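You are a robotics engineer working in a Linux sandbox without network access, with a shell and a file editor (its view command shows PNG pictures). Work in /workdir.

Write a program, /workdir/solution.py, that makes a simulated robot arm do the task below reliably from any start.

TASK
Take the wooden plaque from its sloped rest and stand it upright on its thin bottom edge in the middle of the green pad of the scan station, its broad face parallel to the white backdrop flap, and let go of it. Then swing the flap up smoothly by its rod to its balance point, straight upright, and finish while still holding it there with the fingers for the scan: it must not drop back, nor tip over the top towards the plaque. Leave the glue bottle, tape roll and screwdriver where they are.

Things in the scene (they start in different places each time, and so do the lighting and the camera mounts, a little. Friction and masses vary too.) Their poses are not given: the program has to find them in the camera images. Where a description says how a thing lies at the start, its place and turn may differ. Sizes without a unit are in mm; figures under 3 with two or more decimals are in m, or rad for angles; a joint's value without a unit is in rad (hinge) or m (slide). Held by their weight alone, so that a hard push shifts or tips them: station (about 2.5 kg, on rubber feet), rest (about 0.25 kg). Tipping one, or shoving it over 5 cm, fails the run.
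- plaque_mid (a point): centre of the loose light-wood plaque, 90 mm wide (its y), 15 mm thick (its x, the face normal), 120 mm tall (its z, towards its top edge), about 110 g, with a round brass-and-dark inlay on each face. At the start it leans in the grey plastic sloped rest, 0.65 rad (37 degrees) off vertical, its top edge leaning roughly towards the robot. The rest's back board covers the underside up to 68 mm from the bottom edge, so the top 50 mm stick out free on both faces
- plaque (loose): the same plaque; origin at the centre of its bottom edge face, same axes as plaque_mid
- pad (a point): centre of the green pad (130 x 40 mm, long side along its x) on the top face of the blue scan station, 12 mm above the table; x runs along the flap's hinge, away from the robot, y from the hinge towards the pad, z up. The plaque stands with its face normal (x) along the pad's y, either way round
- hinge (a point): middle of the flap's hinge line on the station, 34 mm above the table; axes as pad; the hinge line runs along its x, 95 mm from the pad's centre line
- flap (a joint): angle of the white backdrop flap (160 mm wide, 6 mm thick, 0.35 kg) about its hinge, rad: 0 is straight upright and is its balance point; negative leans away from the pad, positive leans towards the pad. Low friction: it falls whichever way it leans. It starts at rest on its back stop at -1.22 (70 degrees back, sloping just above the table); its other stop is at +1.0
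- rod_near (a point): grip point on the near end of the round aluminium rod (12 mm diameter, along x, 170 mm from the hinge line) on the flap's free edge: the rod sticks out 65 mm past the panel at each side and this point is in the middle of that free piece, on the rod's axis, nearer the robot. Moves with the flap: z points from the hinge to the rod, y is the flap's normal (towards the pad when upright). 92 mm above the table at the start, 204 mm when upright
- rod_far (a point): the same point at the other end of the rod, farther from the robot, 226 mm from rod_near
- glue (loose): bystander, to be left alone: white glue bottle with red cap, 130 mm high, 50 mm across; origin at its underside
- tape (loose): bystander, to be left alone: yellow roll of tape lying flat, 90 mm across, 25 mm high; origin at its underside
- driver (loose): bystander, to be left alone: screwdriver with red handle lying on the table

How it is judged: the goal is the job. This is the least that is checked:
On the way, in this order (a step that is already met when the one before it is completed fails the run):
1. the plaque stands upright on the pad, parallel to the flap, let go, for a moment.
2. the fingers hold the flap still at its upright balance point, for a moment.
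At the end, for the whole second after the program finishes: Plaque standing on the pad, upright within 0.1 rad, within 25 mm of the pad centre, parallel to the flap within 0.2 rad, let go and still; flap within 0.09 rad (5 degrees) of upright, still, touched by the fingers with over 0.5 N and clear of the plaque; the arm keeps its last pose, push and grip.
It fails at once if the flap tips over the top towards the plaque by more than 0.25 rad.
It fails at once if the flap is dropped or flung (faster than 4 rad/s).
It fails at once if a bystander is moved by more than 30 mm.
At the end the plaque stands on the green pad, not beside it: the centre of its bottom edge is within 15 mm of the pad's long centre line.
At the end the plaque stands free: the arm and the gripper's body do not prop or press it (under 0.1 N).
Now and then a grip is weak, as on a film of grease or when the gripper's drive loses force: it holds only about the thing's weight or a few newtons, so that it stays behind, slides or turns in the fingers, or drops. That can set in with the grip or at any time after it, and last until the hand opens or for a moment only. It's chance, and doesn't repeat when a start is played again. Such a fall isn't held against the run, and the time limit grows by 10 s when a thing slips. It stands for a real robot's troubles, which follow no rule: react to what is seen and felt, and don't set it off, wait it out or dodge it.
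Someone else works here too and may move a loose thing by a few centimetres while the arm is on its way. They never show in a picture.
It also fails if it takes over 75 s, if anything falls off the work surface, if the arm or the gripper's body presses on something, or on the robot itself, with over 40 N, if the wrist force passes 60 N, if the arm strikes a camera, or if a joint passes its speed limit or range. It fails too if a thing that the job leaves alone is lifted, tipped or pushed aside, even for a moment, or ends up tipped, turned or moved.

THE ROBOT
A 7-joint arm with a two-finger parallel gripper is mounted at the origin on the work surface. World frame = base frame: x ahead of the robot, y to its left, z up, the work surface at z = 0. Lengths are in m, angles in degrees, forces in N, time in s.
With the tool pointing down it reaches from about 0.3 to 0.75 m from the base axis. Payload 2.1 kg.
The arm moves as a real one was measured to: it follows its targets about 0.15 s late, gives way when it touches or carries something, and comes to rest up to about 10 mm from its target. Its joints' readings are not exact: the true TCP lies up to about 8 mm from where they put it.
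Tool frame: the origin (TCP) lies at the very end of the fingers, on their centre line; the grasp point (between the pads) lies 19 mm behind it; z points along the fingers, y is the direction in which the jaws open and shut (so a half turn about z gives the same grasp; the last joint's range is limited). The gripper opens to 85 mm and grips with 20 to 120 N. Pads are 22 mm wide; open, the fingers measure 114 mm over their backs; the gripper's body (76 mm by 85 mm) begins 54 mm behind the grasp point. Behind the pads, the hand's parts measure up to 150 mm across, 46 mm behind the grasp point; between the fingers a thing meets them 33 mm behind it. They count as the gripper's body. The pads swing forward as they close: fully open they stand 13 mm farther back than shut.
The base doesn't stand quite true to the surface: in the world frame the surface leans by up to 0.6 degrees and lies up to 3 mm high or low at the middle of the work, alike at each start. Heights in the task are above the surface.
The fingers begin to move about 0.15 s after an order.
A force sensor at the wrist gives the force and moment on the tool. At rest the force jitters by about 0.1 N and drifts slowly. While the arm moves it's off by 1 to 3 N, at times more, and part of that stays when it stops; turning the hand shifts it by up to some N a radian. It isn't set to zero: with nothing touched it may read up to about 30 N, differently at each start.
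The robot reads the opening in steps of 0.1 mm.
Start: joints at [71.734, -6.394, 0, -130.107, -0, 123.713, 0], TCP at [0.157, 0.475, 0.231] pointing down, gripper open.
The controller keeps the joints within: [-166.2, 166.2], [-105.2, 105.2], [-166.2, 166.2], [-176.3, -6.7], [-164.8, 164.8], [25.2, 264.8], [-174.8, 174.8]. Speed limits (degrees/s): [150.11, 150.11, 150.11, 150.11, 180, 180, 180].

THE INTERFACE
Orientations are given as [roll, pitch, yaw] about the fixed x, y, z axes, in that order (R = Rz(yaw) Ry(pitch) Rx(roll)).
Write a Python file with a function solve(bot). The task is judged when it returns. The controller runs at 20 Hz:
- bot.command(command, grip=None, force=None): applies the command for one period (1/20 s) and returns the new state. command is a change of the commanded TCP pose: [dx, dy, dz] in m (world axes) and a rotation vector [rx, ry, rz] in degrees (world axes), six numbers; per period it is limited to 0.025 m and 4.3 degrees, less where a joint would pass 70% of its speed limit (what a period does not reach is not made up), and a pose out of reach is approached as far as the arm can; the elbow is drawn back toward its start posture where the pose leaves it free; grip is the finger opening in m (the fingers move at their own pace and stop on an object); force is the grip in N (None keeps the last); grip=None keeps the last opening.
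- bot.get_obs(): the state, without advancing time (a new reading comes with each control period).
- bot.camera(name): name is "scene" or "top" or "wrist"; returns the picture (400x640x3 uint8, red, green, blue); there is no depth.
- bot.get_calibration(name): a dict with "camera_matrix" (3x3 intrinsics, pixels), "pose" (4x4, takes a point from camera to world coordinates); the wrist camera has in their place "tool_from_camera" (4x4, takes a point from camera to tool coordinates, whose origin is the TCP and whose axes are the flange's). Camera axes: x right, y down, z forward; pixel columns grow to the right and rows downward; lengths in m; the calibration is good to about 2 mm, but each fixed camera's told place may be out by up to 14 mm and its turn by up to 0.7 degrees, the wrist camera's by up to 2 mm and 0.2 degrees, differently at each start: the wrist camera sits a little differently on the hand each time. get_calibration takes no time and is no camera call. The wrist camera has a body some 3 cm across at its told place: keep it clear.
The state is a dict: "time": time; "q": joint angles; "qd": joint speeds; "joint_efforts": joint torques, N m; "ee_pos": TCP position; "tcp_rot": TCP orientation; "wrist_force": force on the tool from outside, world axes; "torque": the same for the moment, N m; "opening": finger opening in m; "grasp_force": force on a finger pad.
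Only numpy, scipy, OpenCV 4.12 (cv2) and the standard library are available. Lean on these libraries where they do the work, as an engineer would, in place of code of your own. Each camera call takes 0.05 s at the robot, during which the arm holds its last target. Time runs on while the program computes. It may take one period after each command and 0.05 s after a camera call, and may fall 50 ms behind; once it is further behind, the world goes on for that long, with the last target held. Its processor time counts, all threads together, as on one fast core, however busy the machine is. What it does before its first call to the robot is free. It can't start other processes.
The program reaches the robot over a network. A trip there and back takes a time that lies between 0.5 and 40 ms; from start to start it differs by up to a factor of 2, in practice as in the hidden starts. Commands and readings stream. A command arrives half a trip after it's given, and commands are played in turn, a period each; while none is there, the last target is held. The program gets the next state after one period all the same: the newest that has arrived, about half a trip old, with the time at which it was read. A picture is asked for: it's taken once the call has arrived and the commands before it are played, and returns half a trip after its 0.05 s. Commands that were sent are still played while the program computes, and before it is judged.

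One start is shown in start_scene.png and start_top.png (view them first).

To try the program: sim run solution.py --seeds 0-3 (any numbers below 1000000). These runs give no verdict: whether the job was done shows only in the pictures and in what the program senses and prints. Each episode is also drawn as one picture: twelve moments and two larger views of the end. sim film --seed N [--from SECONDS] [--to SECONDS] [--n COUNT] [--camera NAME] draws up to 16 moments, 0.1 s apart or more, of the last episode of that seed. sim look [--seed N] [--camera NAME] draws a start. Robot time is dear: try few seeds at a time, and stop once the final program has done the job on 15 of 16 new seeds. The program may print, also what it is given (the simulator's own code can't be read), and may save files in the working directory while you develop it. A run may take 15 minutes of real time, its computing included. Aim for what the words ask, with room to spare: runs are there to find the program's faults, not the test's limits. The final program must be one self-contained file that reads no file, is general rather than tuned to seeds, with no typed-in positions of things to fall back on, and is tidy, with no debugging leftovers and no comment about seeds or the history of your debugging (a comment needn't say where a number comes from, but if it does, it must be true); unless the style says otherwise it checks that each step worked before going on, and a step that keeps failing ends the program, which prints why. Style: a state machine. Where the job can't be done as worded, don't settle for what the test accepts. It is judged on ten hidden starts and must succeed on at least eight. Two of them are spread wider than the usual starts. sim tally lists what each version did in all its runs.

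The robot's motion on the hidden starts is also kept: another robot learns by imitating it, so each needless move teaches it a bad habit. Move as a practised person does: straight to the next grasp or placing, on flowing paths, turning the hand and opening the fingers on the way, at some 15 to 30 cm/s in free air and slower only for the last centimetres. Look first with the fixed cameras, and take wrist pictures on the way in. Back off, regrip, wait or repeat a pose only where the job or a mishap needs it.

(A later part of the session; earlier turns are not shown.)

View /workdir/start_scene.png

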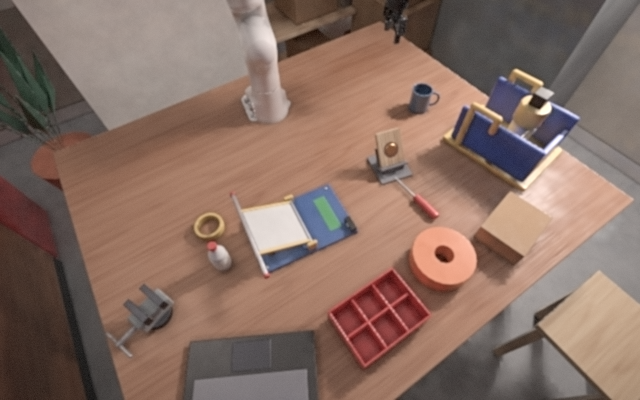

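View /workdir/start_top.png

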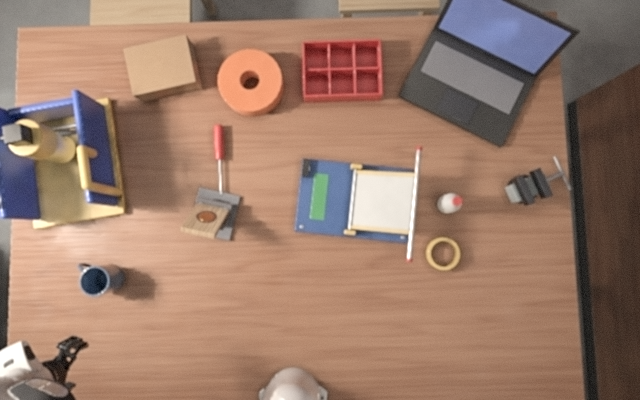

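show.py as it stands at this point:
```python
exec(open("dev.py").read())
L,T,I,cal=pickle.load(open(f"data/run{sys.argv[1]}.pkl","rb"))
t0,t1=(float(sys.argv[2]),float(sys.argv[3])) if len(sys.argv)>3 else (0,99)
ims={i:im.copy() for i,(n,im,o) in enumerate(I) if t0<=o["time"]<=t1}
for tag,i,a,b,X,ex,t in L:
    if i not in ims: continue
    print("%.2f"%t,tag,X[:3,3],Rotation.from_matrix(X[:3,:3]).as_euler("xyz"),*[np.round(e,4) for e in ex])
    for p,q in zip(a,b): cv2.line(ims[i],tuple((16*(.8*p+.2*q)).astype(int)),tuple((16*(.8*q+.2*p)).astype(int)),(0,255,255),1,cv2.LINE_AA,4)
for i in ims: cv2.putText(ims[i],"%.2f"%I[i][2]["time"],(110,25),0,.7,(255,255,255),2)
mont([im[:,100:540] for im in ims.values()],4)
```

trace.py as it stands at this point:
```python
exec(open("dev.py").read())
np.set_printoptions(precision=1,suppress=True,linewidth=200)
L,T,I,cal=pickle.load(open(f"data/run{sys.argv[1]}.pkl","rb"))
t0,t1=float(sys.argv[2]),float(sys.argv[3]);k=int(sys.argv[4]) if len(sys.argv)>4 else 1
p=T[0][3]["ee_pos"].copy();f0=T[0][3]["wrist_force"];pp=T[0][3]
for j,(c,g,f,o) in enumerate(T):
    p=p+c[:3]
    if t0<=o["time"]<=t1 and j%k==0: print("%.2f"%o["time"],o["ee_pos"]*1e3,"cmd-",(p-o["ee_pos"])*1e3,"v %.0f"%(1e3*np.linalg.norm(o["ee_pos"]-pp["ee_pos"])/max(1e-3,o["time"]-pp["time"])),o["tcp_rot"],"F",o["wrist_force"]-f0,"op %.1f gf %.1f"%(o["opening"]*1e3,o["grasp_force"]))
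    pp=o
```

```bash
cd /workdir; python3 show.py 1 0 8.5; python3 trace.py 1 2.5 8.6; echo; python3 trace.py 0 0 4.5; echo;  python3 trace.py 0 8 17 2
```

View /workdir/pics/m.png

```text
1.44 plaque [0.4906 0.2147 0.0294] [ 0.0119 -0.6404 -0.0463] 0.453 0.7273
2.21 plaque [0.4899 0.2151 0.0299] [-0.0098 -0.6642 -0.0506] 0.5035 0.9318
3.92 held [0.5057 0.2253 0.0103] [ 0.039  -0.6601 -0.0424] 0.7647 [ 0.0094  0.0022  0.0233  0.0003  0.0498 -0.0059]
4.29 held [0.51   0.2248 0.0102] [ 0.0343 -0.6718 -0.054 ] 0.7895 [ 0.009   0.0031  0.0269 -0.0085  0.0375  0.0008]
4.66 held [0.4991 0.2244 0.0829] [ 0.0972 -0.6791 -0.1021] 0.6786 [ 0.0072  0.0036 -0.0053 -0.0069  0.0815  0.0106]
5.02 held [0.4884 0.1762 0.1169] [ 0.1033 -0.602  -0.2909] 0.875 [ 0.0015  0.0054 -0.0123 -0.0215  0.0507 -0.0024]
5.38 held [0.4873 0.105  0.1116] [ 0.1153 -0.419  -0.6554] 0.9 [-0.0005  0.0068 -0.0102 -0.0321  0.0295 -0.0024]
5.38 station [ 0.5131 -0.0272  0.024 ] [-0.0049  0.0026  0.2023] 0.3052 0.6327
5.74 held [0.4832 0.0393 0.1191] [ 0.0963 -0.1989 -1.0365] 0.7143 [-0.0002  0.0067 -0.0122 -0.0272  0.0339  0.0036]
5.74 station [ 0.5124 -0.0332  0.0246] [0.0022 0.0032 0.1988] 0.2966 0.6774
6.11 held [ 0.4952 -0.0207  0.0822] [ 0.0028 -0.0306 -1.3525] 0.963 [-0.0007  0.007  -0.0094 -0.0248  0.0305  0.0075]
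6.11 station [ 0.5132 -0.034   0.0245] [-0.0007  0.0003  0.2117] 0.1858 0.4694
6.47 held [ 0.5096 -0.0248  0.074 ] [-0.0076 -0.0049 -1.3922] 0.8571 [-0.0006  0.0077 -0.0121 -0.0441  0.0349  0.0068]
6.47 station [ 0.513  -0.0342  0.0234] [-0.0017  0.0012  0.213 ] 0.2982 0.5111
6.84 held [ 0.5103 -0.027   0.0735] [-0.0101  0.0141 -1.3772] 0.9 [-0.0012  0.0076 -0.0118 -0.0398  0.0268  0.0107]
6.84 station [ 0.5129 -0.0344  0.0238] [-0.0034  0.0024  0.2131] 0.2901 0.5111
7.20 held [ 0.512  -0.0278  0.0716] [-0.0049  0.025  -1.3701] 0.9286 [-0.0006  0.0073 -0.0099 -0.0339  0.0292  0.0134]
7.20 station [ 0.5126 -0.0344  0.0233] [-0.0031  0.0017  0.2135] 0.2837 0.4889
7.56 held [ 0.5127 -0.028   0.0709] [-0.      0.0307 -1.3655] 0.9643 [-0.0003  0.0069 -0.0091 -0.0287  0.0328  0.0101]
7.56 station [ 0.5128 -0.0345  0.0235] [-0.0029  0.0019  0.2126] 0.3221 0.5111
7.92 held [ 0.5144 -0.0292  0.0708] [-0.      0.0203 -1.3491] 0.9259 [-0.0005  0.0068 -0.009  -0.0248  0.0307  0.0133]
7.92 station [ 0.5127 -0.0346  0.0229] [-0.0024  0.0016  0.2139] 0.3188 0.5217
8.29 held [ 0.5153 -0.0295  0.072 ] [ 0.0052  0.0141 -1.3474] 0.96 [ 0.      0.0067 -0.0103 -0.0212  0.0379  0.0131]
8.29 station [ 0.5129 -0.0346  0.0232] [-0.0046  0.003   0.2135] 0.2945 0.5106
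2.51 [420.4 217.1 122.9] cmd- [ 18.4  12.1 -27.8] v 180 [142.1  -0.3  88. ] F [-0.6  1.2  1.2] op 50.0 gf 0.0
2.56 [424.7 218.7 115.2] cmd- [ 16.8  10.5 -24.1] v 180 [142.3  -0.3  87.9] F [-0.3  1.1 -0.2] op 50.0 gf 0.0
2.61 [428.4 220.4 107.5] cmd- [ 15.5   8.7 -19.5] v 173 [142.6  -0.3  87.8] F [-0.5  0.7  1.2] op 50.0 gf 0.0
2.66 [431.5 221.8 100.3] cmd- [ 14.1   6.8 -14.2] v 159 [142.9  -0.3  87.7] F [-0.2  0.6  1.2] op 50.0 gf 0.0
2.71 [434.3 223.   94.1] cmd- [12.7  5.  -8.7] v 139 [143.1  -0.2  87.6] F [-0.2 -0.3  0.3] op 50.0 gf 0.0
2.76 [436.8 224.   89. ] cmd- [11.   3.3 -3.6] v 114 [143.3  -0.2  87.5] F [-0.8  0.4  0.8] op 50.0 gf 0.0
2.81 [439.  224.7  85.4] cmd- [9.2 1.8 0.8] v 87 [143.4  -0.2  87.4] F [-0.5  0.5  0.3] op 50.0 gf 0.0
2.86 [440.9 225.2  83.1] cmd- [7.4 0.5 4.2] v 59 [143.5  -0.3  87.4] F [-0.   0.7 -0.4] op 50.0 gf 0.0
2.91 [442.3 225.4  82.1] cmd- [ 6.  -0.6  6.3] v 35 [143.4  -0.3  87.3] F [-0.5  0.4 -0.1] op 50.0 gf 0.0
2.96 [443.3 225.4  82.3] cmd- [ 4.9 -1.5  7.3] v 19 [143.4  -0.4  87.3] F [-0.9  0.3  0.3] op 50.0 gf 0.0
3.01 [443.8 225.4  82.7] cmd- [ 4.2 -2.4  7.8] v 14 [143.3  -0.4  87.3] F [-0.8  0.5  0.6] op 50.0 gf 0.0
3.06 [444.1 225.2  82.8] cmd- [ 3.7 -3.1  8.6] v 7 [143.2  -0.4  87.3] F [-0.8  0.2  0.5] op 50.0 gf 0.0
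3.11 [444.4 224.9  82.8] cmd- [ 3.2 -3.6  9.4] v 8 [143.2  -0.3  87.2] F [-0.6  0.3  0.5] op 50.0 gf 0.0
3.16 [444.7 224.7  82.9] cmd- [ 2.6 -4.2 10.3] v 7 [143.1  -0.2  87.2] F [-0.5  0.4  0.4] op 50.0 gf 0.0
3.21 [445.  224.5  83.2] cmd- [ 2.  -4.7 11. ] v 10 [143.   -0.2  87.2] F [-0.5  0.3 -0. ] op 50.0 gf 0.0
3.26 [445.5 224.4  83.6] cmd- [ 1.2 -5.3 11.4] v 13 [142.9  -0.1  87.2] F [-0.5  0.6  0.2] op 50.0 gf 0.0
3.31 [446.  224.4  84.3] cmd- [ 0.3 -6.  11.5] v 16 [142.8  -0.1  87.1] F [-0.7  0.7  0.3] op 50.0 gf 0.0
3.36 [446.3 224.2  85.1] cmd- [-0.5 -6.6 11.4] v 17 [142.6  -0.   87.1] F [-1.   0.6  0.3] op 50.0 gf 0.0
3.41 [446.3 223.8  85.8] cmd- [-0.9 -6.9 11.3] v 16 [142.5  -0.   87.1] F [-0.4  0.4  0.6] op 50.0 gf 0.0
3.46 [446.  223.2  86.5] cmd- [-1.2 -7.  11. ] v 19 [142.4   0.   87. ] F [-0.7  0.5  0.7] op 50.0 gf 0.0
3.51 [445.6 222.6  87.3] cmd- [-0.8 -6.3 10.3] v 21 [142.3   0.1  87. ] F [-0.9  0.6  0.4] op 50.0 gf 0.0
3.56 [445.1 221.9  88. ] cmd- [-0.3 -5.6  9.6] v 22 [142.2   0.1  87. ] F [-0.7  0.4  0.1] op 50.0 gf 0.0
3.61 [444.6 221.3  88.6] cmd- [ 0.2 -5.   8.9] v 21 [142.1   0.1  86.9] F [-0.6  0.5 -0. ] op 45.4 gf 0.0
3.66 [444.3 220.8  89.2] cmd- [ 0.5 -4.6  8.3] v 16 [142.1   0.1  86.9] F [-0.7  0.4  0.1] op 38.0 gf 0.0
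3.71 [443.7 220.5  89.3] cmd- [ 1.2 -4.3  8.2] v 14 [142.1   0.2  86.9] F [-0.8  0.7 -1.5] op 30.5 gf 0.7
3.76 [442.7 220.1  88.7] cmd- [ 2.1 -3.9  8.9] v 25 [142.1   0.2  86.9] F [ 0.   0.7 -1.9] op 23.0 gf 6.8
3.81 [442.1 219.7  88.1] cmd- [ 2.8 -3.4  9.4] v 19 [142.2   0.3  86.9] F [-0.9  0.7 -0.9] op 21.0 gf 58.7
3.86 [442.1 219.7  88.2] cmd- [ 2.7 -3.4  9.4] v 1 [142.2   0.3  86.9] F [-0.5  1.  -1.5] op 21.0 gf 58.9
3.98 [442.1 219.7  88.2] cmd- [ 2.7 -3.4  9.5] v 0 [142.2   0.3  86.9] F [-0.6  0.9 -1.4] op 21.0 gf 59.1
4.03 [442.2 219.7  88.2] cmd- [ 2.8 -3.7 10.9] v 1 [142.2   0.3  86.9] F [-0.7  0.8 -1.4] op 21.0 gf 59.1
4.08 [442.1 219.6  88.2] cmd- [ 2.8 -3.9 13.4] v 1 [142.2   0.3  86.9] F [-0.6  0.9 -1.4] op 21.0 gf 59.1
4.12 [442.2 219.7  88.2] cmd- [ 2.8 -4.1 17.2] v 2 [142.2   0.3  86.9] F [-0.5  0.9 -2.3] op 21.0 gf 59.4
4.17 [442.3 219.6  88.5] cmd- [ 2.7 -4.2 22.2] v 6 [142.1   0.3  86.9] F [-0.6  0.6 -3.6] op 21.0 gf 59.8
4.22 [442.8 219.7  89.3] cmd- [ 2.3 -4.4 31.3] v 19 [142.    0.2  86.9] F [-0.6  0.1 -3.6] op 20.9 gf 58.7
4.34 [446.2 220.6  97.6] cmd- [-1.2 -5.8 34.9] v 77 [141.7  -0.   86.6] F [-0.1  0.3 -3.3] op 20.7 gf 58.4
4.39 [447.8 221.3 103.1] cmd- [-3.4 -7.5 37.8] v 116 [141.4  -0.1  86.5] F [-0.7  0.5 -2.9] op 20.7 gf 58.3
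4.44 [448.6 221.7 108.9] cmd- [-5.  -9.6 40.8] v 117 [141.3  -0.1  86.3] F [-1.   0.1 -4.1] op 20.7 gf 58.3
4.49 [449.5 221.9 115.9] cmd- [ -6.4 -12.2  41.4] v 141 [141.3  -0.1  86.1] F [-0.8  1.2 -3.9] op 20.7 gf 58.6
4.54 [450.4 221.8 124.3] cmd- [ -7.8 -15.1  38.9] v 169 [141.3  -0.1  85.8] F [ 0.   0.8 -3.4] op 20.7 gf 58.6
4.59 [451.1 221.3 133.6] cmd- [ -8.6 -20.5  35.6] v 187 [141.4  -0.2  85.4] F [-0.4  0.4 -3. ] op 20.7 gf 58.7
4.71 [451.3 216.5 154.4] cmd- [ -8.5 -23.6  17.8] v 183 [142.1  -0.9  83.7] F [ 0.7 -0.2 -2. ] op 20.7 gf 58.8
4.76 [450.7 213.  161. ] cmd- [ -7.9 -26.8  11.5] v 151 [142.5  -1.2  83. ] F [-0.3  0.5 -1.5] op 20.7 gf 58.9
4.81 [449.6 208.2 165.1] cmd- [ -6.3 -29.9   7.7] v 128 [143.   -1.6  81.9] F [-1.4  1.3 -1.8] op 20.7 gf 59.0
4.86 [448.7 201.6 167.1] cmd- [ -4.1 -31.5   5.8] v 139 [143.9  -1.9  80.1] F [-1.3  1.7 -2.4] op 20.7 gf 59.0
4.91 [448.2 193.6 167.8] cmd- [ -1.9 -31.8   5.3] v 161 [145.1  -2.2  78. ] F [-1.9  0.9 -3.3] op 20.7 gf 59.0
4.96 [448.5 184.6 167.9] cmd- [  0.2 -32.8   6.1] v 180 [146.5  -2.5  75.4] F [-2.8 -0.1 -3.4] op 20.7 gf 59.0
5.07 [451.3 163.3 167.6] cmd- [ -0.1 -21.6   7.4] v 198 [149.9  -3.2  69.1] F [-0.7 -1.1 -3. ] op 20.7 gf 59.0
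5.12 [452.6 155.4 167.6] cmd- [  1.1 -23.4   8.3] v 162 [151.2  -3.4  66.9] F [-0.4 -0.6 -3.1] op 20.7 gf 59.2
5.17 [453.6 148.5 167.4] cmd- [  2.8 -26.2   9.4] v 138 [152.5  -3.8  64.6] F [-1.6  0.5 -3.3] op 20.7 gf 59.3
5.22 [454.7 140.8 167.5] cmd- [  4.5 -28.3  10.4] v 156 [154.   -4.1  61.7] F [-1.8  1.9 -4.4] op 20.7 gf 59.3
5.27 [456.4 131.8 168.4] cmd- [  5.7 -29.5  10.7] v 184 [155.7  -4.3  58.4] F [-1.1  1.3 -5.3] op 20.7 gf 59.3
5.32 [458.8 121.8 170.2] cmd- [  6.3 -30.3   9.9] v 210 [157.5  -4.5  54.9] F [-2.1  0.7 -3.7] op 20.7 gf 59.3
5.42 [464.4  98.3 176.5] cmd- [  3.7 -18.    4.6] v 230 [161.5  -4.7  47.3] F [ 0.1 -1.9 -4.1] op 20.7 gf 59.7
5.47 [466.8  89.5 179.4] cmd- [  4.4 -20.2   2.1] v 192 [162.9  -4.7  44.8] F [ 0.4 -1.5 -2.4] op 20.7 gf 60.0
5.53 [467.9  82.5 181. ] cmd- [  6.5 -24.1   0.2] v 146 [164.2  -4.7  42.3] F [-0.3  0.2 -2.2] op 20.7 gf 60.3
5.58 [468.   75.2 181.7] cmd- [  9.8 -28.   -1.6] v 146 [165.8  -4.5  39.4] F [-0.6  1.6 -3.4] op 20.7 gf 60.1
5.62 [468.4  66.7 181.8] cmd- [ 13.3 -30.9  -4. ] v 171 [167.6  -4.2  36.2] F [-2.6  2.2 -3.4] op 20.7 gf 60.0
5.67 [469.9  56.5 181.9] cmd- [ 16.4 -33.1  -8.2] v 206 [169.5  -3.7  32.7] F [-1.7  1.6 -3.6] op 20.7 gf 60.0
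5.79 [477.4  28.1 179.7] cmd- [ 14.7 -17.8 -13.3] v 252 [173.7  -2.1  24.7] F [-0.7 -1.7 -3.5] op 20.7 gf 60.3
5.84 [481.7  17.4 177.3] cmd- [ 17.4 -19.9 -21.7] v 236 [174.9  -1.5  22.4] F [ 0.1 -2.4 -2.6] op 20.7 gf 60.8
5.89 [485.    9.6 173.6] cmd- [ 17.3 -16.1 -25. ] v 185 [176.   -0.9  20.1] F [-1.5 -0.  -3. ] op 20.7 gf 61.0
5.94 [487.6   2.6 168.1] cmd- [ 17.4 -12.  -26.5] v 185 [177.3  -0.1  17.4] F [-2.2  0.5 -2.9] op 20.7 gf 60.6
5.99 [491.   -4.6 161.1] cmd- [ 16.3  -6.7 -25.9] v 213 [178.6   0.7  15.1] F [-2.4 -1.8 -2.7] op 20.7 gf 60.6
6.04 [494.9 -11.3 152.8] cmd- [ 15.7  -3.2 -27.3] v 227 [179.5   1.4  13.3] F [-1.  -2.6 -2.4] op 20.7 gf 60.8
6.16 [503.7 -17.5 139.6] cmd- [  9.8   0.7 -22.8] v 145 [-179.     2.7   11.2] F [-3.9 -0.5 11.6] op 20.7 gf 60.2
6.21 [508.3 -17.6 139.7] cmd- [  6.5  -0.7 -28.1] v 93 [-178.8    2.6   10.8] F [-6.9  0.1 20.6] op 20.7 gf 61.3
6.26 [510.6 -17.3 139.5] cmd- [  5.1  -2.8 -33.9] v 45 [-178.6    2.6   10.5] F [-9.2  0.2 26.7] op 20.7 gf 61.6
6.31 [511.6 -17.4 139.3] cmd- [  4.6  -4.5 -39.1] v 22 [-178.3    2.6   10.4] F [-11.2  -0.1  32.1] op 20.7 gf 62.2
6.36 [512.  -18.  139.2] cmd- [  4.7  -5.4 -43.5] v 13 [-178.1    2.5   10.5] F [-12.7   0.4  36.8] op 20.7 gf 62.8
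6.41 [511.9 -18.8 139.1] cmd- [  5.3  -6.  -47.9] v 17 [-177.8    2.5   10.6] F [-13.4   0.7  40.6] op 20.7 gf 63.4
6.53 [512.  -20.6 139. ] cmd- [  5.6  -5.2 -49.9] v 15 [-177.2    2.3   11. ] F [-12.7   0.5  46.1] op 20.7 gf 64.4
6.58 [512. -21. 139.] cmd- [  5.9  -6.  -50.5] v 8 [-177.1    2.2   11.1] F [-12.8   0.7  46.5] op 20.7 gf 64.4
6.62 [512.2 -21.2 139. ] cmd- [  6.2  -6.9 -51.2] v 5 [-177.     2.2   11.2] F [-12.4   0.9  47.4] op 20.7 gf 64.6
6.67 [512.3 -21.5 138.9] cmd- [  6.3  -7.7 -52. ] v 6 [-177.     2.2   11.4] F [-12.7   1.   47.8] op 20.7 gf 64.7
6.72 [512.6 -21.7 138.9] cmd- [  6.3  -8.3 -52.8] v 7 [-176.9    2.1   11.5] F [-12.9   1.1  49. ] op 20.7 gf 64.9
6.78 [512.9 -22.1 138.9] cmd- [  6.2  -8.8 -53.4] v 10 [-176.9    2.1   11.7] F [-13.2   1.8  49.4] op 20.7 gf 65.2
6.89 [513.7 -23.1 139. ] cmd- [  5.5  -8.5 -53.4] v 11 [-176.8    2.    12.1] F [-13.3   2.1  50.6] op 20.7 gf 65.9
6.94 [513.9 -23.4 139. ] cmd- [  5.5  -9.  -53.4] v 6 [-176.7    2.    12.2] F [-13.4   2.4  51. ] op 20.7 gf 66.1
6.99 [514.  -23.6 139. ] cmd- [  5.5  -9.6 -53.2] v 5 [-176.7    2.    12.2] F [-12.9   2.5  50.5] op 20.7 gf 66.2
7.04 [514.1 -23.7 139.1] cmd- [  5.4 -10.1 -53.1] v 3 [-176.7    1.9   12.3] F [-12.8   2.4  50.6] op 20.7 gf 66.2
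7.09 [514.1 -23.8 139. ] cmd- [  5.5 -10.6 -53. ] v 1 [-176.6    1.9   12.3] F [-12.7   2.5  50.7] op 20.7 gf 66.1
7.14 [514.1 -23.9 139. ] cmd- [  5.5 -11.1 -52.8] v 2 [-176.6    1.9   12.3] F [-12.8   2.7  51. ] op 20.7 gf 66.3
7.25 [514.2 -24.2 139. ] cmd- [  5.5 -11.4 -52.7] v 3 [-176.6    1.9   12.4] F [-13.1   2.7  51.7] op 20.7 gf 66.5
7.30 [514.2 -24.3 139. ] cmd- [  5.4 -12.  -52.6] v 2 [-176.5    1.9   12.4] F [-13.3   2.6  51.8] op 20.7 gf 66.6
7.35 [514.3 -24.3 139. ] cmd- [  5.3 -12.7 -52.3] v 1 [-176.5    1.9   12.4] F [-13.5   2.7  52.3] op 20.7 gf 66.7
7.40 [514.3 -24.3 139. ] cmd- [  5.2 -13.2 -51.9] v 1 [-176.5    1.9   12.4] F [-13.7   2.7  52.8] op 20.7 gf 66.8
7.45 [514.4 -24.4 139. ] cmd- [  5.  -13.7 -51.7] v 2 [-176.5    1.9   12.4] F [-13.9   2.9  53.4] op 20.7 gf 66.9
7.50 [514.5 -24.6 139. ] cmd- [  4.8 -14.  -51.4] v 5 [-176.6    1.9   12.4] F [-13.5   3.3  52.9] op 20.7 gf 67.2
7.61 [514.9 -24.7 139. ] cmd- [  4.3 -14.4 -51.4] v 4 [-176.8    1.8   12.7] F [-12.8   4.1  50.7] op 20.7 gf 67.4
7.66 [515.2 -24.6 139.1] cmd- [  3.9 -15.2 -51.3] v 6 [-176.9    1.8   12.9] F [-12.7   3.9  50. ] op 20.7 gf 67.2
7.71 [515.4 -24.6 139. ] cmd- [  3.5 -15.8 -51.1] v 4 [-177.     1.8   13. ] F [-12.    4.5  48.8] op 20.7 gf 67.3
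7.76 [515.6 -24.7 139.1] cmd- [  3.2 -16.3 -50.9] v 5 [-177.1    1.8   13.2] F [-11.9   4.6  49.4] op 20.7 gf 67.6
7.81 [515.8 -24.8 139. ] cmd- [  2.8 -16.7 -50.7] v 4 [-177.2    1.8   13.3] F [-11.7   5.6  49.2] op 20.7 gf 68.0
7.86 [516.  -24.9 139. ] cmd- [  2.3 -17.1 -50.6] v 5 [-177.4    1.7   13.5] F [-11.5   6.   48.7] op 20.7 gf 68.1
7.97 [516.3 -24.9 139. ] cmd- [  1.8 -17.6 -50.6] v 3 [-177.6    1.7   13.7] F [-11.4   6.7  49.5] op 20.7 gf 68.7
8.03 [516.4 -24.8 139. ] cmd- [  1.4 -18.3 -50.6] v 2 [-177.7    1.8   13.7] F [-11.6   6.9  49.7] op 20.7 gf 68.7
8.07 [516.4 -24.8 139. ] cmd- [  1.1 -19.  -50.6] v 0 [-177.8    1.8   13.7] F [-11.8   7.2  50.4] op 20.7 gf 69.0
8.12 [516.4 -24.9 138.9] cmd- [  0.8 -19.2 -50.7] v 2 [-177.8    1.8   13.7] F [-11.6   7.6  51.2] op 20.7 gf 69.6
8.18 [516.4 -24.9 138.9] cmd- [  0.5 -19.1 -50.8] v 1 [-177.9    1.8   13.6] F [-12.    8.1  52.2] op 20.7 gf 70.1
8.22 [516.4 -24.8 138.9] cmd- [  0.3 -19.2 -50.9] v 2 [-177.9    1.8   13.6] F [-12.2   8.4  52.4] op 20.7 gf 70.4
8.34 [516.3 -24.5 138.9] cmd- [  0.1 -19.5 -50.9] v 3 [-178.1    1.9   13.6] F [-12.2   8.5  52.6] op 20.7 gf 70.5
8.39 [516.3 -24.3 138.9] cmd- [ -0.2 -19.7 -51. ] v 4 [-178.2    1.9   13.5] F [-12.2   8.6  52.7] op 20.7 gf 70.5
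8.44 [516.2 -24.3 138.8] cmd- [ -0.5 -19.7 -51.2] v 2 [-178.3    1.9   13.5] F [-12.2   8.9  52.6] op 20.7 gf 70.5
8.49 [516.2 -24.2 138.9] cmd- [ -0.7 -19.8 -51.4] v 2 [-178.3    1.9   13.5] F [-11.8   9.1  52.6] op 20.7 gf 70.6
8.54 [516.1 -24.  138.8] cmd- [ -0.9 -19.9 -51.6] v 3 [-178.4    1.9   13.4] F [-11.9   9.4  52.7] op 20.7 gf 70.7
8.59 [516.1 -23.8 138.8] cmd- [ -1.  -20.1 -51.8] v 4 [-178.5    1.9   13.4] F [-11.8   9.4  52.9] op 20.7 gf 70.7

0.17 [156.6 474.5 231.2] cmd- [ 0. -0. -0.] v 0 [180.    0.   71.7] F [0. 0. 0.] op 85.4 gf 0.0
0.23 [156.6 474.5 231.2] cmd- [ 0.3 -0.2 -0.1] v 0 [-180.     0.    71.7] F [ 0.1 -0.  -0.1] op 85.4 gf 0.0
0.28 [156.6 474.5 231.2] cmd- [ 1.  -0.5 -0.2] v 0 [180.    0.   71.7] F [-0.  -0.1  0. ] op 85.4 gf 0.0
0.33 [156.6 474.5 231.2] cmd- [ 2.3 -1.1 -0.5] v 1 [180.    0.   71.7] F [-0. -0. -0.] op 81.9 gf 0.0
0.38 [156.6 474.5 231.2] cmd- [ 4.3 -2.1 -0.9] v 1 [-180.     0.    71.7] F [-0.1 -0.1  0.1] op 75.4 gf 0.0
0.42 [156.7 474.4 231.2] cmd- [ 7.1 -3.4 -1.5] v 2 [180.    0.   71.7] F [-0.3 -0.   0.1] op 68.6 gf 0.0
0.47 [156.9 474.2 231.1] cmd- [10.7 -5.  -2.1] v 7 [-180.     0.    71.7] F [-0.2 -0.  -0.1] op 61.4 gf 0.0
0.53 [157.6 473.6 230.7] cmd- [15.  -6.8 -2.7] v 20 [180.    0.1  71.6] F [-0.5  0.3 -0.4] op 54.1 gf 0.0
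0.57 [159.5 472.3 230.1] cmd- [19.2 -8.4 -3.3] v 47 [179.8   0.2  71.7] F [-1.1  0.8 -0.4] op 50.1 gf 0.0
< truncated lines 141-161 >
...9. ] cmd- [29.2 -4.  -8.1] v 230 [149.7  -1.5  93.9] F [-0.9 -0.5 -0.2] op 50.0 gf 0.0
1.74 [397.6 351.7 188. ] cmd- [26.5 -1.1 -9.9] v 222 [148.2  -1.2  94.9] F [-0.5 -0.1  0.3] op 50.0 gf 0.0
1.79 [406.2 347.1 186.3] cmd- [ 24.5   1.8 -11.4] v 199 [146.9  -1.   95.8] F [-1.1  0.  -0. ] op 50.0 gf 0.0
1.84 [413.1 342.9 183.5] cmd- [ 23.8   4.7 -12.2] v 170 [145.9  -0.7  96.6] F [-0.4 -0.6 -0.2] op 50.0 gf 0.0
1.89 [419.  339.6 180.3] cmd- [ 23.9   7.4 -12.9] v 149 [145.1  -0.5  97.3] F [-0.1 -0.6  0. ] op 50.0 gf 0.0
1.94 [424.5 337.3 177.1] cmd- [ 24.2   9.5 -13.9] v 135 [144.3  -0.3  97.9] F [-0.3 -0.7 -0.4] op 50.0 gf 0.0
1.99 [429.8 335.9 174. ] cmd- [ 24.6  11.2 -15.4] v 127 [143.7  -0.1  98.4] F [-1.  -0.3 -0. ] op 50.0 gf 0.0
2.04 [435.2 335.3 170.8] cmd- [ 24.8  12.2 -17.5] v 126 [143.2   0.1  98.7] F [-0.6 -0.3 -0.2] op 50.0 gf 0.0
2.09 [440.7 335.2 167.4] cmd- [ 26.9  13.2 -22.5] v 129 [142.7   0.3  99. ] F [-1.2 -0.2 -0. ] op 50.0 gf 0.0
2.21 [454.1 336.2 157.6] cmd- [ 20.8  13.4 -21.7] v 143 [142.    0.6  99.3] F [-1.8 -0.3  0.2] op 50.0 gf 0.0
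2.26 [459.1 337.  152.3] cmd- [ 20.3  13.7 -22.9] v 147 [141.9   0.6  99.4] F [-0.2  0.1  0.3] op 50.0 gf 0.0
2.31 [463.3 338.1 147. ] cmd- [ 20.8  13.9 -24.5] v 137 [141.9   0.7  99.4] F [-1.2  0.6  0.8] op 50.0 gf 0.0
2.36 [467.6 339.2 141.6] cmd- [ 20.4  13.9 -25.2] v 141 [141.9   0.7  99.4] F [-1.4  0.2 -0.1] op 50.0 gf 0.0
2.41 [472.  340.5 135.8] cmd- [ 19.1  13.6 -24.7] v 146 [141.9   0.6  99.5] F [-0.6  0.1 -0.1] op 50.0 gf 0.0
2.46 [476.5 341.8 129.8] cmd- [ 17.4  13.3 -23.2] v 153 [141.9   0.4  99.6] F [-1.1  0.3 -0.3] op 50.0 gf 0.0
2.51 [480.7 343.  123.5] cmd- [ 15.5  12.7 -21. ] v 154 [141.9   0.2  99.7] F [-1.4 -0.4 -0.7] op 50.0 gf 0.0
2.56 [484.7 344.  117.1] cmd- [ 13.5  12.2 -17.8] v 151 [141.9  -0.1  99.9] F [-0.9  0.1  0.1] op 50.0 gf 0.0
2.61 [488.3 344.9 111.2] cmd- [ 11.3  11.5 -14.1] v 140 [141.9  -0.5 100. ] F [-1.  -0.2 -0.7] op 50.0 gf 0.0
2.66 [491.5 345.6 105.9] cmd- [  9.   10.9 -10. ] v 126 [142.   -0.8 100.2] F [-0.7 -0.  -0.6] op 50.0 gf 0.0
2.71 [494.4 346.2 101.4] cmd- [ 6.4 10.3 -5.9] v 107 [142.   -1.  100.3] F [-0.9  0.3 -1.2] op 50.0 gf 0.0
2.76 [497.  346.7  98.1] cmd- [ 3.6  9.9 -2.4] v 85 [142.1  -1.3 100.4] F [-0.2  0.4 -1.2] op 50.0 gf 0.0
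2.81 [498.8 347.4  95.8] cmd- [1.3 9.1 0.4] v 60 [142.2  -1.5 100.4] F [-0.4 -0.3 -0.8] op 50.0 gf 0.0
2.86 [500.  348.3  94.7] cmd- [-0.5  8.   2.2] v 37 [142.2  -1.7 100.5] F [-0.6 -0.4 -0.5] op 50.0 gf 0.0
2.91 [500.5 349.3  94.5] cmd- [-1.6  6.7  3. ] v 23 [142.2  -1.8 100.5] F [-0.5 -0.3 -0.6] op 50.0 gf 0.0
2.96 [500.4 350.3  94.9] cmd- [-2.1  5.2  3.1] v 22 [142.2  -1.9 100.6] F [-1.  -0.1  0.5] op 50.0 gf 0.0
3.01 [500.1 351.3  95.1] cmd- [-2.4  3.6  3.3] v 21 [142.3  -2.  100.6] F [-1.3 -0.4  0.3] op 50.0 gf 0.0
3.06 [499.7 352.1  95.2] cmd- [-2.4  2.2  3.7] v 17 [142.3  -2.1 100.7] F [-0.8  0.1  0.1] op 50.0 gf 0.0
3.11 [499.3 352.7  95.1] cmd- [-2.4  0.9  4.2] v 14 [142.3  -2.1 100.7] F [-0.7  0.3 -0.1] op 50.0 gf 0.0
3.16 [499.  352.9  95. ] cmd- [-2.6 -0.2  4.7] v 7 [142.3  -2.2 100.7] F [-1.1 -0.1 -0.4] op 50.0 gf 0.0
3.21 [499. 353.  95.] cmd- [-2.9 -1.   5.2] v 2 [142.4  -2.3 100.7] F [-1.  -0.2 -0.2] op 50.0 gf 0.0
3.26 [499.1 352.9  95. ] cmd- [-3.3 -1.7  5.7] v 3 [142.4  -2.3 100.7] F [-0.8 -0.1 -0. ] op 50.0 gf 0.0
3.31 [499.2 352.7  94.9] cmd- [-3.9 -2.2  6.2] v 5 [142.4  -2.3 100.6] F [-0.8 -0.3 -0.2] op 50.0 gf 0.0
3.36 [499.3 352.5  95. ] cmd- [-4.4 -2.8  6.7] v 5 [142.4  -2.4 100.6] F [-1.  -0.3 -0.2] op 50.0 gf 0.0
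3.41 [499.4 352.3  95. ] cmd- [-4.9 -3.3  7.1] v 3 [142.5  -2.4 100.6] F [-1.  -0.2 -0.1] op 50.0 gf 0.0
3.46 [499.3 352.2  95.2] cmd- [-4.8 -3.2  7. ] v 5 [142.5  -2.5 100.5] F [-0.9 -0.  -0.1] op 50.0 gf 0.0
3.51 [498.9 352.1  95.4] cmd- [-4.5 -3.   6.7] v 9 [142.5  -2.5 100.5] F [-0.8  0.1 -0.3] op 50.0 gf 0.0
3.56 [498.5 351.8  95.7] cmd- [-4.  -2.8  6.5] v 12 [142.5  -2.6 100.5] F [-0.9 -0.3 -0.3] op 46.4 gf 0.0
3.61 [498.  351.8  96. ] cmd- [-3.6 -2.8  6.1] v 12 [142.5  -2.6 100.5] F [-1.1  0.1 -0.5] op 39.2 gf 0.0
3.66 [497.7 351.7  96.4] cmd- [-3.2 -2.7  5.7] v 10 [142.5  -2.7 100.5] F [-1.1 -0.2 -0.4] op 31.8 gf 0.0
3.71 [497.5 351.7  96.6] cmd- [-3.  -2.7  5.5] v 7 [142.6  -2.7 100.5] F [-1.  -0.2 -0.2] op 24.2 gf 0.0
3.76 [497.3 351.7  96.8] cmd- [-2.8 -2.7  5.4] v 5 [142.6  -2.8 100.5] F [-1.3 -0.2 -0.6] op 16.8 gf 0.5
3.81 [497.1 351.7  96.8] cmd- [-2.7 -2.7  5.3] v 3 [142.6  -2.8 100.5] F [-0.9 -0.  -0.5] op 14.4 gf 58.8
3.86 [497.1 351.8  96.8] cmd- [-2.6 -2.8  5.3] v 1 [142.6  -2.8 100.5] F [-0.6  0.1  0.1] op 14.4 gf 58.9
3.98 [497.2 351.7  96.9] cmd- [-2.7 -2.7  5.4] v 1 [142.6  -2.9 100.5] F [-0.7 -0.2  0.2] op 14.4 gf 58.9
4.03 [497.2 351.7  96.9] cmd- [-3.  -3.8  6.7] v 1 [142.6  -2.9 100.5] F [-0.9 -0.1  0.2] op 14.4 gf 58.9
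4.08 [497.2 351.8  97. ] cmd- [-3.2 -4.6  9.1] v 1 [142.6  -2.9 100.5] F [-0.8 -0.2  0.1] op 14.4 gf 58.9
4.12 [497.2 351.6  97. ] cmd- [-3.4 -5.2 12.9] v 2 [142.7  -2.9 100.5] F [-0.5 -0.2 -0.9] op 14.4 gf 58.8
4.17 [497.  351.6  97.2] cmd- [-3.4 -5.6 17.8] v 5 [142.7  -2.8 100.6] F [-0.7 -0.2 -1.7] op 14.4 gf 58.8
4.22 [496.8 351.5  97.9] cmd- [-3.3 -6.1 27.1] v 15 [142.7  -2.8 100.7] F [-0.9 -0.5 -2.1] op 14.4 gf 58.8
4.34 [497.3 352.8 105.6] cmd- [-3.8 -8.2 31.1] v 67 [142.8  -2.7 100.7] F [-1.2 -0.2 -2.6] op 14.4 gf 58.7
4.39 [498.  353.6 111.6] cmd- [ -4.8 -10.4  33.5] v 122 [142.6  -2.8 100.7] F [-1.3  0.9 -1.7] op 14.4 gf 58.7
4.44 [498.6 354.2 118.1] cmd- [ -5.5 -12.8  35.6] v 131 [142.5  -2.8 100.8] F [-1.1 -0.2 -2.4] op 14.4 gf 58.8
4.49 [499.2 354.6 125.8] cmd- [ -6.3 -15.4  35.1] v 154 [142.4  -2.9 100.7] F [-0.9  0.7 -2.6] op 14.4 gf 58.8

8.02 [593.8 -15.4 110.1] cmd- [ 0.9 -1.8  4. ] v 6 [-179.4   -1.1  -15.3] F [ 1.6 -2.7 -1.2] op 14.4 gf 58.7
8.12 [593.7 -15.3 109.8] cmd- [ 0.3 -2.6  4.7] v 2 [-179.4   -1.1  -15.2] F [ 1.7 -2.4 -1.1] op 14.4 gf 58.7
8.22 [593.8 -15.6 109.7] cmd- [-0.3 -2.7  5.1] v 5 [-179.5   -1.1  -15. ] F [ 1.6 -2.4 -1.1] op 14.4 gf 58.7
8.38 [593.5 -16.6 109.4] cmd- [-0.5 -2.1  5.9] v 6 [-179.8   -1.2  -14.6] F [ 1.6 -2.5 -1. ] op 14.4 gf 58.6
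8.48 [593.4 -16.9 109.3] cmd- [-1.  -2.   6.6] v 3 [-179.8   -1.2  -14.5] F [ 1.7 -2.5 -1.1] op 14.4 gf 58.6
8.58 [593.2 -17.1 109.5] cmd- [-1.1 -1.9  6.7] v 5 [-179.9   -1.2  -14.4] F [ 1.8 -2.3 -1.4] op 14.4 gf 58.6
8.68 [593.  -17.3 110.2] cmd- [-1.2 -1.8  6. ] v 8 [-180.    -1.2  -14.3] F [ 1.7 -2.6 -1.4] op 14.4 gf 58.6
8.78 [592.5 -17.5 110.6] cmd- [-1.  -1.7  4.6] v 6 [-180.    -1.3  -14.2] F [ 2.1 -2.4 -1.2] op 14.4 gf 58.6
8.88 [591.9 -17.6 110.5] cmd- [-0.5 -1.6  2.9] v 7 [-180.    -1.2  -14.1] F [ 1.7 -2.4 -1.2] op 14.4 gf 58.6
8.98 [591.2 -17.6 109.6] cmd- [ 0.2 -1.6  1.4] v 13 [-180.    -1.2  -14.1] F [ 1.8 -2.6 -1. ] op 14.4 gf 58.6
9.08 [590.4 -17.5 108.2] cmd- [ 1.3 -1.7 -0.2] v 17 [-180.    -1.2  -14. ] F [ 1.5 -2.7 -1. ] op 14.4 gf 58.6
9.18 [589.5 -17.4 106.6] cmd- [ 2.7 -1.9 -1.7] v 18 [-179.9   -1.2  -14. ] F [ 1.8 -2.6 -1.1] op 14.4 gf 58.6
9.28 [588.5 -17.3 105. ] cmd- [ 4.3 -2.  -3.3] v 19 [-179.9   -1.3  -14.1] F [ 1.9 -2.5 -1.1] op 14.4 gf 58.6
9.38 [587.7 -17.2 103.4] cmd- [ 6.  -2.3 -4.6] v 17 [-179.9   -1.3  -14.3] F [ 1.8 -2.5 -1.1] op 14.4 gf 58.6
9.48 [587.5 -17.1 101.5] cmd- [ 7.3 -2.4 -5.1] v 21 [-179.9   -1.4  -14.4] F [ 1.6 -2.6 -0.9] op 14.4 gf 58.6
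9.58 [587.9 -17.2  98.8] cmd- [ 7.9 -2.5 -4.3] v 28 [-180.    -1.4  -14.5] F [ 1.9 -2.5 -1. ] op 14.4 gf 58.6
9.68 [588.2 -17.4  96. ] cmd- [ 8.4 -2.4 -2.5] v 28 [180.   -1.4 -14.6] F [ 1.9 -2.7 -1.1] op 14.4 gf 58.6
9.78 [588.4 -17.5  93.8] cmd- [ 9.  -2.3 -0.8] v 20 [180.   -1.5 -14.7] F [ 1.7 -2.5 -1.3] op 14.4 gf 58.6
9.88 [588.7 -17.5  92.8] cmd- [ 9.5 -2.3  0.1] v 7 [180.   -1.5 -14.7] F [ 1.6 -2.6 -1.4] op 14.4 gf 58.6
9.98 [589.6 -17.5  93. ] cmd- [ 8.9 -2.3  5.4] v 12 [180.   -1.5 -14.7] F [ 1.4 -2.4 -1.6] op 14.4 gf 58.6
10.08 [592.2 -17.6  95. ] cmd- [ 6.3 -2.3  3.4] v 42 [-180.    -1.8  -14.7] F [ 1.6 -2.2 -0. ] op 17.8 gf 0.0
10.18 [595.3 -17.7  97.5] cmd- [ 3.2 -2.2  0.9] v 34 [-179.9   -2.1  -14.7] F [ 1.9 -2.2  0.4] op 32.6 gf 0.0
10.28 [595.9 -17.8  98. ] cmd- [ 1.8 -2.1  1.1] v 2 [-179.9   -2.2  -14.7] F [ 1.6 -2.6 -0.1] op 44.8 gf 0.0
10.38 [595.9 -17.8  97.9] cmd- [ 0.6 -2.   8.8] v 1 [-179.9   -2.2  -14.7] F [ 1.6 -2.6 -0.2] op 45.0 gf 0.0
10.48 [596.9 -17.8  98.8] cmd- [-1.3 -1.9 23.9] v 23 [-179.9   -2.3  -14.7] F [ 1.6 -2.5 -0.7] op 45.0 gf 0.0
10.58 [600.4 -17.8 104.6] cmd- [-6.7 -1.9 38.2] v 87 [-179.8   -2.7  -14.7] F [ 1.7 -2.7 -1.2] op 45.0 gf 0.0
10.68 [603.1 -17.6 120.1] cmd- [-13.   -3.3  41.5] v 180 [-179.8   -2.7  -14.7] F [ 2.7 -2.8 -0. ] op 45.0 gf 0.0
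10.78 [602.7 -17.6 142.9] cmd- [-18.7  -7.2  29.3] v 238 [-179.7   -2.5  -14.7] F [ 1.3 -3.1  0.2] op 45.0 gf 0.0
10.88 [597.8 -19.4 164.4] cmd- [-22.4 -13.    9.4] v 209 [-179.7   -2.2  -14.8] F [ 1.9 -2.4  1.6] op 45.0 gf 0.0
10.98 [590.  -24.7 176.1] cmd- [-25.4 -19.2  -4.3] v 134 [-179.9   -1.6  -15.1] F [ 2.3 -2.1  2.1] op 45.0 gf 0.0
11.08 [579.8 -34.2 175. ] cmd- [-28.5 -25.   -5.7] v 156 [179.8  -0.9 -15.8] F [ 2.2 -2.4  0.3] op 45.0 gf 0.0
11.18 [566.  -47.5 167.3] cmd- [-30.1 -30.2   1.3] v 220 [179.4   0.2 -16.1] F [ 1.3 -1.2 -1.2] op 45.0 gf 0.0
11.28 [550.6 -65.4 161.6] cmd- [-31.5 -33.2   8.5] v 249 [179.2   1.3 -16.1] F [ 1.5 -1.9 -0.7] op 45.0 gf 0.0
11.38 [534.9 -86.9 161.1] cmd- [-33.9 -33.6  10.9] v 273 [179.2   1.7 -16. ] F [ 2.2 -2.8 -0.9] op 45.0 gf 0.0
11.48 [ 517.8 -110.2  164.3] cmd- [-35.5 -32.    9. ] v 297 [179.5   1.4 -15.8] F [ 2.3 -2.4 -1.4] op 45.0 gf 0.0
11.58 [ 498.4 -133.2  167.9] cmd- [-34.2 -29.6   5.5] v 305 [179.8   1.  -15.6] F [ 1.4 -2.4 -0.2] op 45.0 gf 0.0
11.68 [ 478.1 -154.6  170. ] cmd- [-29.9 -27.1   2.9] v 292 [-179.9    0.6  -15.3] F [ 1.5 -4.1  1.4] op 45.0 gf 0.0
11.78 [ 458.9 -173.8  170.3] cmd- [-23.8 -24.4   1.3] v 263 [-179.7    0.2  -15.1] F [ 1.5 -3.9  0.5] op 45.0 gf 0.0
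11.88 [ 442.6 -190.5  169.7] cmd- [-17.5 -21.1  -1.8] v 223 [-179.6   -0.2  -14.8] F [ 0.8 -3.7 -0.6] op 45.0 gf 0.0
11.98 [ 430.  -204.3  167.9] cmd- [-13. -19. -10.] v 177 [-179.5   -0.4  -14.6] F [ 1.6 -3.1  0.5] op 45.0 gf 0.0
12.15 [ 415.7 -219.6  159.5] cmd- [ -2.1 -10.2 -17. ] v 113 [-179.5   -0.7  -14.3] F [ 1.7 -3.6 -0.5] op 45.0 gf 0.0
12.25 [ 411.3 -222.5  153.1] cmd- [  2.3 -10.9 -26.7] v 84 [-179.6   -0.9  -14.1] F [ 1.5 -1.9  0.9] op 45.0 gf 0.0
12.42 [ 407.5 -227.   131.4] cmd- [  7.7  -9.4 -27.3] v 148 [179.9  -0.8 -13.9] F [ 0.6 -1.4  0.3] op 45.0 gf 0.0
12.52 [ 407.2 -229.9  115.7] cmd- [ 10.   -8.9 -25. ] v 151 [179.4  -0.5 -13.7] F [ 1.6 -1.5 -0. ] op 45.0 gf 0.0
12.62 [ 407.8 -232.5  101.3] cmd- [ 11.   -7.5 -18.2] v 145 [179.1  -0.3 -13.7] F [ 1.3 -2.   0.4] op 45.0 gf 0.0
12.72 [ 408.9 -234.6   89. ] cmd- [11.2 -6.  -8.7] v 117 [179.   -0.2 -13.8] F [ 1.2 -2.8 -0.8] op 45.0 gf 0.0
12.82 [ 411.1 -236.4   81.4] cmd- [10.  -4.2 -1. ] v 68 [179.2  -0.1 -14. ] F [ 1.4 -2.7 -0.9] op 45.0 gf 0.0
12.92 [ 413.9 -237.9   79.4] cmd- [ 7.4 -2.4  2. ] v 33 [179.3  -0.1 -14.1] F [ 1.8 -2.7 -0.7] op 45.0 gf 0.0
13.02 [ 416.5 -239.    80.6] cmd- [ 4.3 -0.8  1.5] v 30 [179.5  -0.4 -14.2] F [ 2.1 -2.9  0. ] op 45.0 gf 0.0
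13.12 [ 417.9 -239.4   81.4] cmd- [2.  0.5 0.8] v 10 [179.5  -0.6 -14.4] F [ 1.8 -2.4  0.2] op 45.0 gf 0.0
13.22 [ 417.9 -239.3   81.4] cmd- [0.9 1.1 1.1] v 1 [179.6  -0.6 -14.4] F [ 1.7 -2.5  0.2] op 45.0 gf 0.0
13.32 [ 418.  -239.2   81.4] cmd- [-0.2  1.7  1.4] v 1 [179.7  -0.6 -14.5] F [ 1.7 -2.6 -0.1] op 45.0 gf 0.0
13.42 [ 418.  -239.    81.3] cmd- [-1.2  2.2  1.8] v 2 [179.7  -0.6 -14.5] F [ 1.6 -2.4  0.1] op 45.0 gf 0.0
13.52 [ 418.1 -239.    81.2] cmd- [-1.2  2.1  1.9] v 1 [179.7  -0.6 -14.5] F [ 1.5 -2.3  0.1] op 45.0 gf 0.0
13.62 [ 418.1 -238.9   81.2] cmd- [-1.2  2.1  1.9] v 1 [179.8  -0.6 -14.5] F [ 1.6 -2.4 -0.2] op 34.2 gf 0.0
13.72 [ 418.1 -238.8   81.2] cmd- [-1.2  2.   2. ] v 2 [179.8  -0.6 -14.5] F [ 1.6 -2.5 -0.1] op 19.3 gf 0.0
13.82 [ 418.4 -238.2   81.1] cmd- [-1.5  1.4  2. ] v 5 [179.9  -0.6 -14.5] F [2.8 1.  2.3] op 10.9 gf 26.2
13.92 [ 418.4 -238.1   81.2] cmd- [-1.6  1.3  2. ] v 1 [179.9  -0.6 -14.6] F [ 0.3 -2.   3.8] op 10.9 gf 26.3
14.02 [ 418.4 -238.1   81.1] cmd- [-1.5  1.5  2.5] v 1 [180.   -0.6 -14.6] F [ 0.6 -1.7  3.7] op 10.9 gf 26.3
14.12 [ 418.4 -238.1   81.2] cmd- [-1.3  2.2  4.3] v 1 [180.   -0.6 -14.6] F [ 0.6 -2.1  3.2] op 10.9 gf 26.3
14.22 [ 418.5 -238.    81.2] cmd- [-1.   3.5  7.9] v 2 [-180.    -0.7  -14.6] F [ 0.3 -2.7  1.3] op 10.9 gf 26.1
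14.32 [ 418.6 -238.    81.4] cmd- [-0.5  5.9 13.5] v 2 [-180.    -0.7  -14.6] F [-0.2 -3.8 -1.7] op 10.9 gf 25.9
14.42 [ 418.8 -237.6   82.5] cmd- [ 0.3  9.2 20.3] v 18 [-179.9   -0.7  -14.6] F [-0.7 -5.  -2.1] op 10.9 gf 25.9
14.52 [ 419.2 -236.    86.8] cmd- [ 1.2 12.8 25.7] v 58 [-179.8   -0.7  -14.4] F [-1.7 -5.5 -2.3] op 10.9 gf 25.8
14.62 [ 420.  -232.7   94.8] cmd- [ 2.3 16.5 28.8] v 97 [-179.6   -0.7  -14.2] F [-3.2 -7.1 -2.2] op 10.9 gf 25.7
14.72 [ 421.2 -227.3  105.8] cmd- [ 3.4 20.2 29.6] v 132 [-179.3   -0.7  -14. ] F [-3.9 -7.7 -1.4] op 10.9 gf 25.6
14.82 [ 422.9 -219.9  118.9] cmd- [ 4.5 23.7 28.6] v 157 [-179.2   -0.8  -14. ] F [-4.4 -6.8 -0.2] op 10.9 gf 25.4
14.92 [ 425.2 -210.3  132.7] cmd- [ 5.5 26.9 26.1] v 172 [-179.1   -0.8  -13.9] F [-4.2 -7.7 -0.3] op 10.9 gf 25.2
15.02 [ 428.  -198.8  146.2] cmd- [ 6.4 29.4 22.7] v 182 [-179.1   -0.8  -13.9] F [-5.2 -8.5  0.9] op 10.9 gf 25.1
15.12 [ 431.2 -185.5  158.9] cmd- [ 7.  30.8 18.4] v 188 [-179.1   -0.9  -13.9] F [-4.8 -7.4  3.6] op 10.9 gf 24.9
15.22 [ 434.7 -170.8  170.2] cmd- [ 7.3 30.7 13.6] v 189 [-179.2   -0.9  -13.8] F [-4.  -7.   3.6] op 10.9 gf 24.7
15.32 [ 438.5 -155.5  179.6] cmd- [ 7.1 29.3  8.9] v 182 [-179.3   -1.   -13.8] F [-4.6 -6.6  4.3] op 10.9 gf 24.5
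15.42 [ 442.2 -140.3  186.6] cmd- [ 6.7 26.7  5. ] v 167 [-179.4   -1.   -13.7] F [-2.4 -6.   3.8] op 10.9 gf 24.5
15.52 [ 445.8 -125.9  190.8] cmd- [ 5.8 22.9  2.5] v 149 [-179.6   -1.   -13.6] F [-3.6 -5.1  5.2] op 10.9 gf 25.1
15.62 [ 448.8 -113.7  193.3] cmd- [ 5.  19.1  1. ] v 122 [-179.7   -1.   -13.5] F [-1.2 -4.5  4.6] op 10.9 gf 25.4
15.72 [ 451.3 -103.8  194.5] cmd- [ 4.1 15.2  0. ] v 95 [-179.8   -1.   -13.5] F [-2.7 -3.6  7.3] op 10.9 gf 25.9
15.82 [453.2 -96.4 195.1] cmd- [ 3.2 11.6 -0.4] v 70 [-179.9   -1.   -13.5] F [-3.2 -3.2  7.5] op 10.9 gf 26.0
15.92 [454.3 -91.3 195.3] cmd- [ 2.5  8.5 -0.6] v 46 [-179.9   -1.   -13.5] F [-0.8 -3.1  3.9] op 10.9 gf 25.8
16.02 [455.  -88.5 195.4] cmd- [ 2.   6.2 -0.7] v 23 [-179.9   -1.   -13.6] F [ 0.4 -3.8  2. ] op 10.9 gf 25.6
16.12 [455.2 -87.5 195.4] cmd- [ 1.8  5.2 -0.7] v 7 [-179.9   -1.   -13.6] F [ 1.1 -4.   2.4] op 10.9 gf 25.6
16.22 [455.2 -87.4 195.4] cmd- [ 1.8  5.1 -0.7] v 0 [-179.9   -1.   -13.6] F [ 1.  -4.2  2.3] op 10.9 gf 25.6
16.32 [455.2 -87.4 195.4] cmd- [ 1.8  5.1 -0.7] v 0 [-179.9   -1.   -13.6] F [ 0.9 -4.2  2.3] op 10.9 gf 25.6
16.42 [455.2 -87.3 195.4] cmd- [ 1.8  5.  -0.7] v 2 [-179.9   -1.   -13.6] F [ 0.9 -4.4  2.3] op 10.9 gf 25.6
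```

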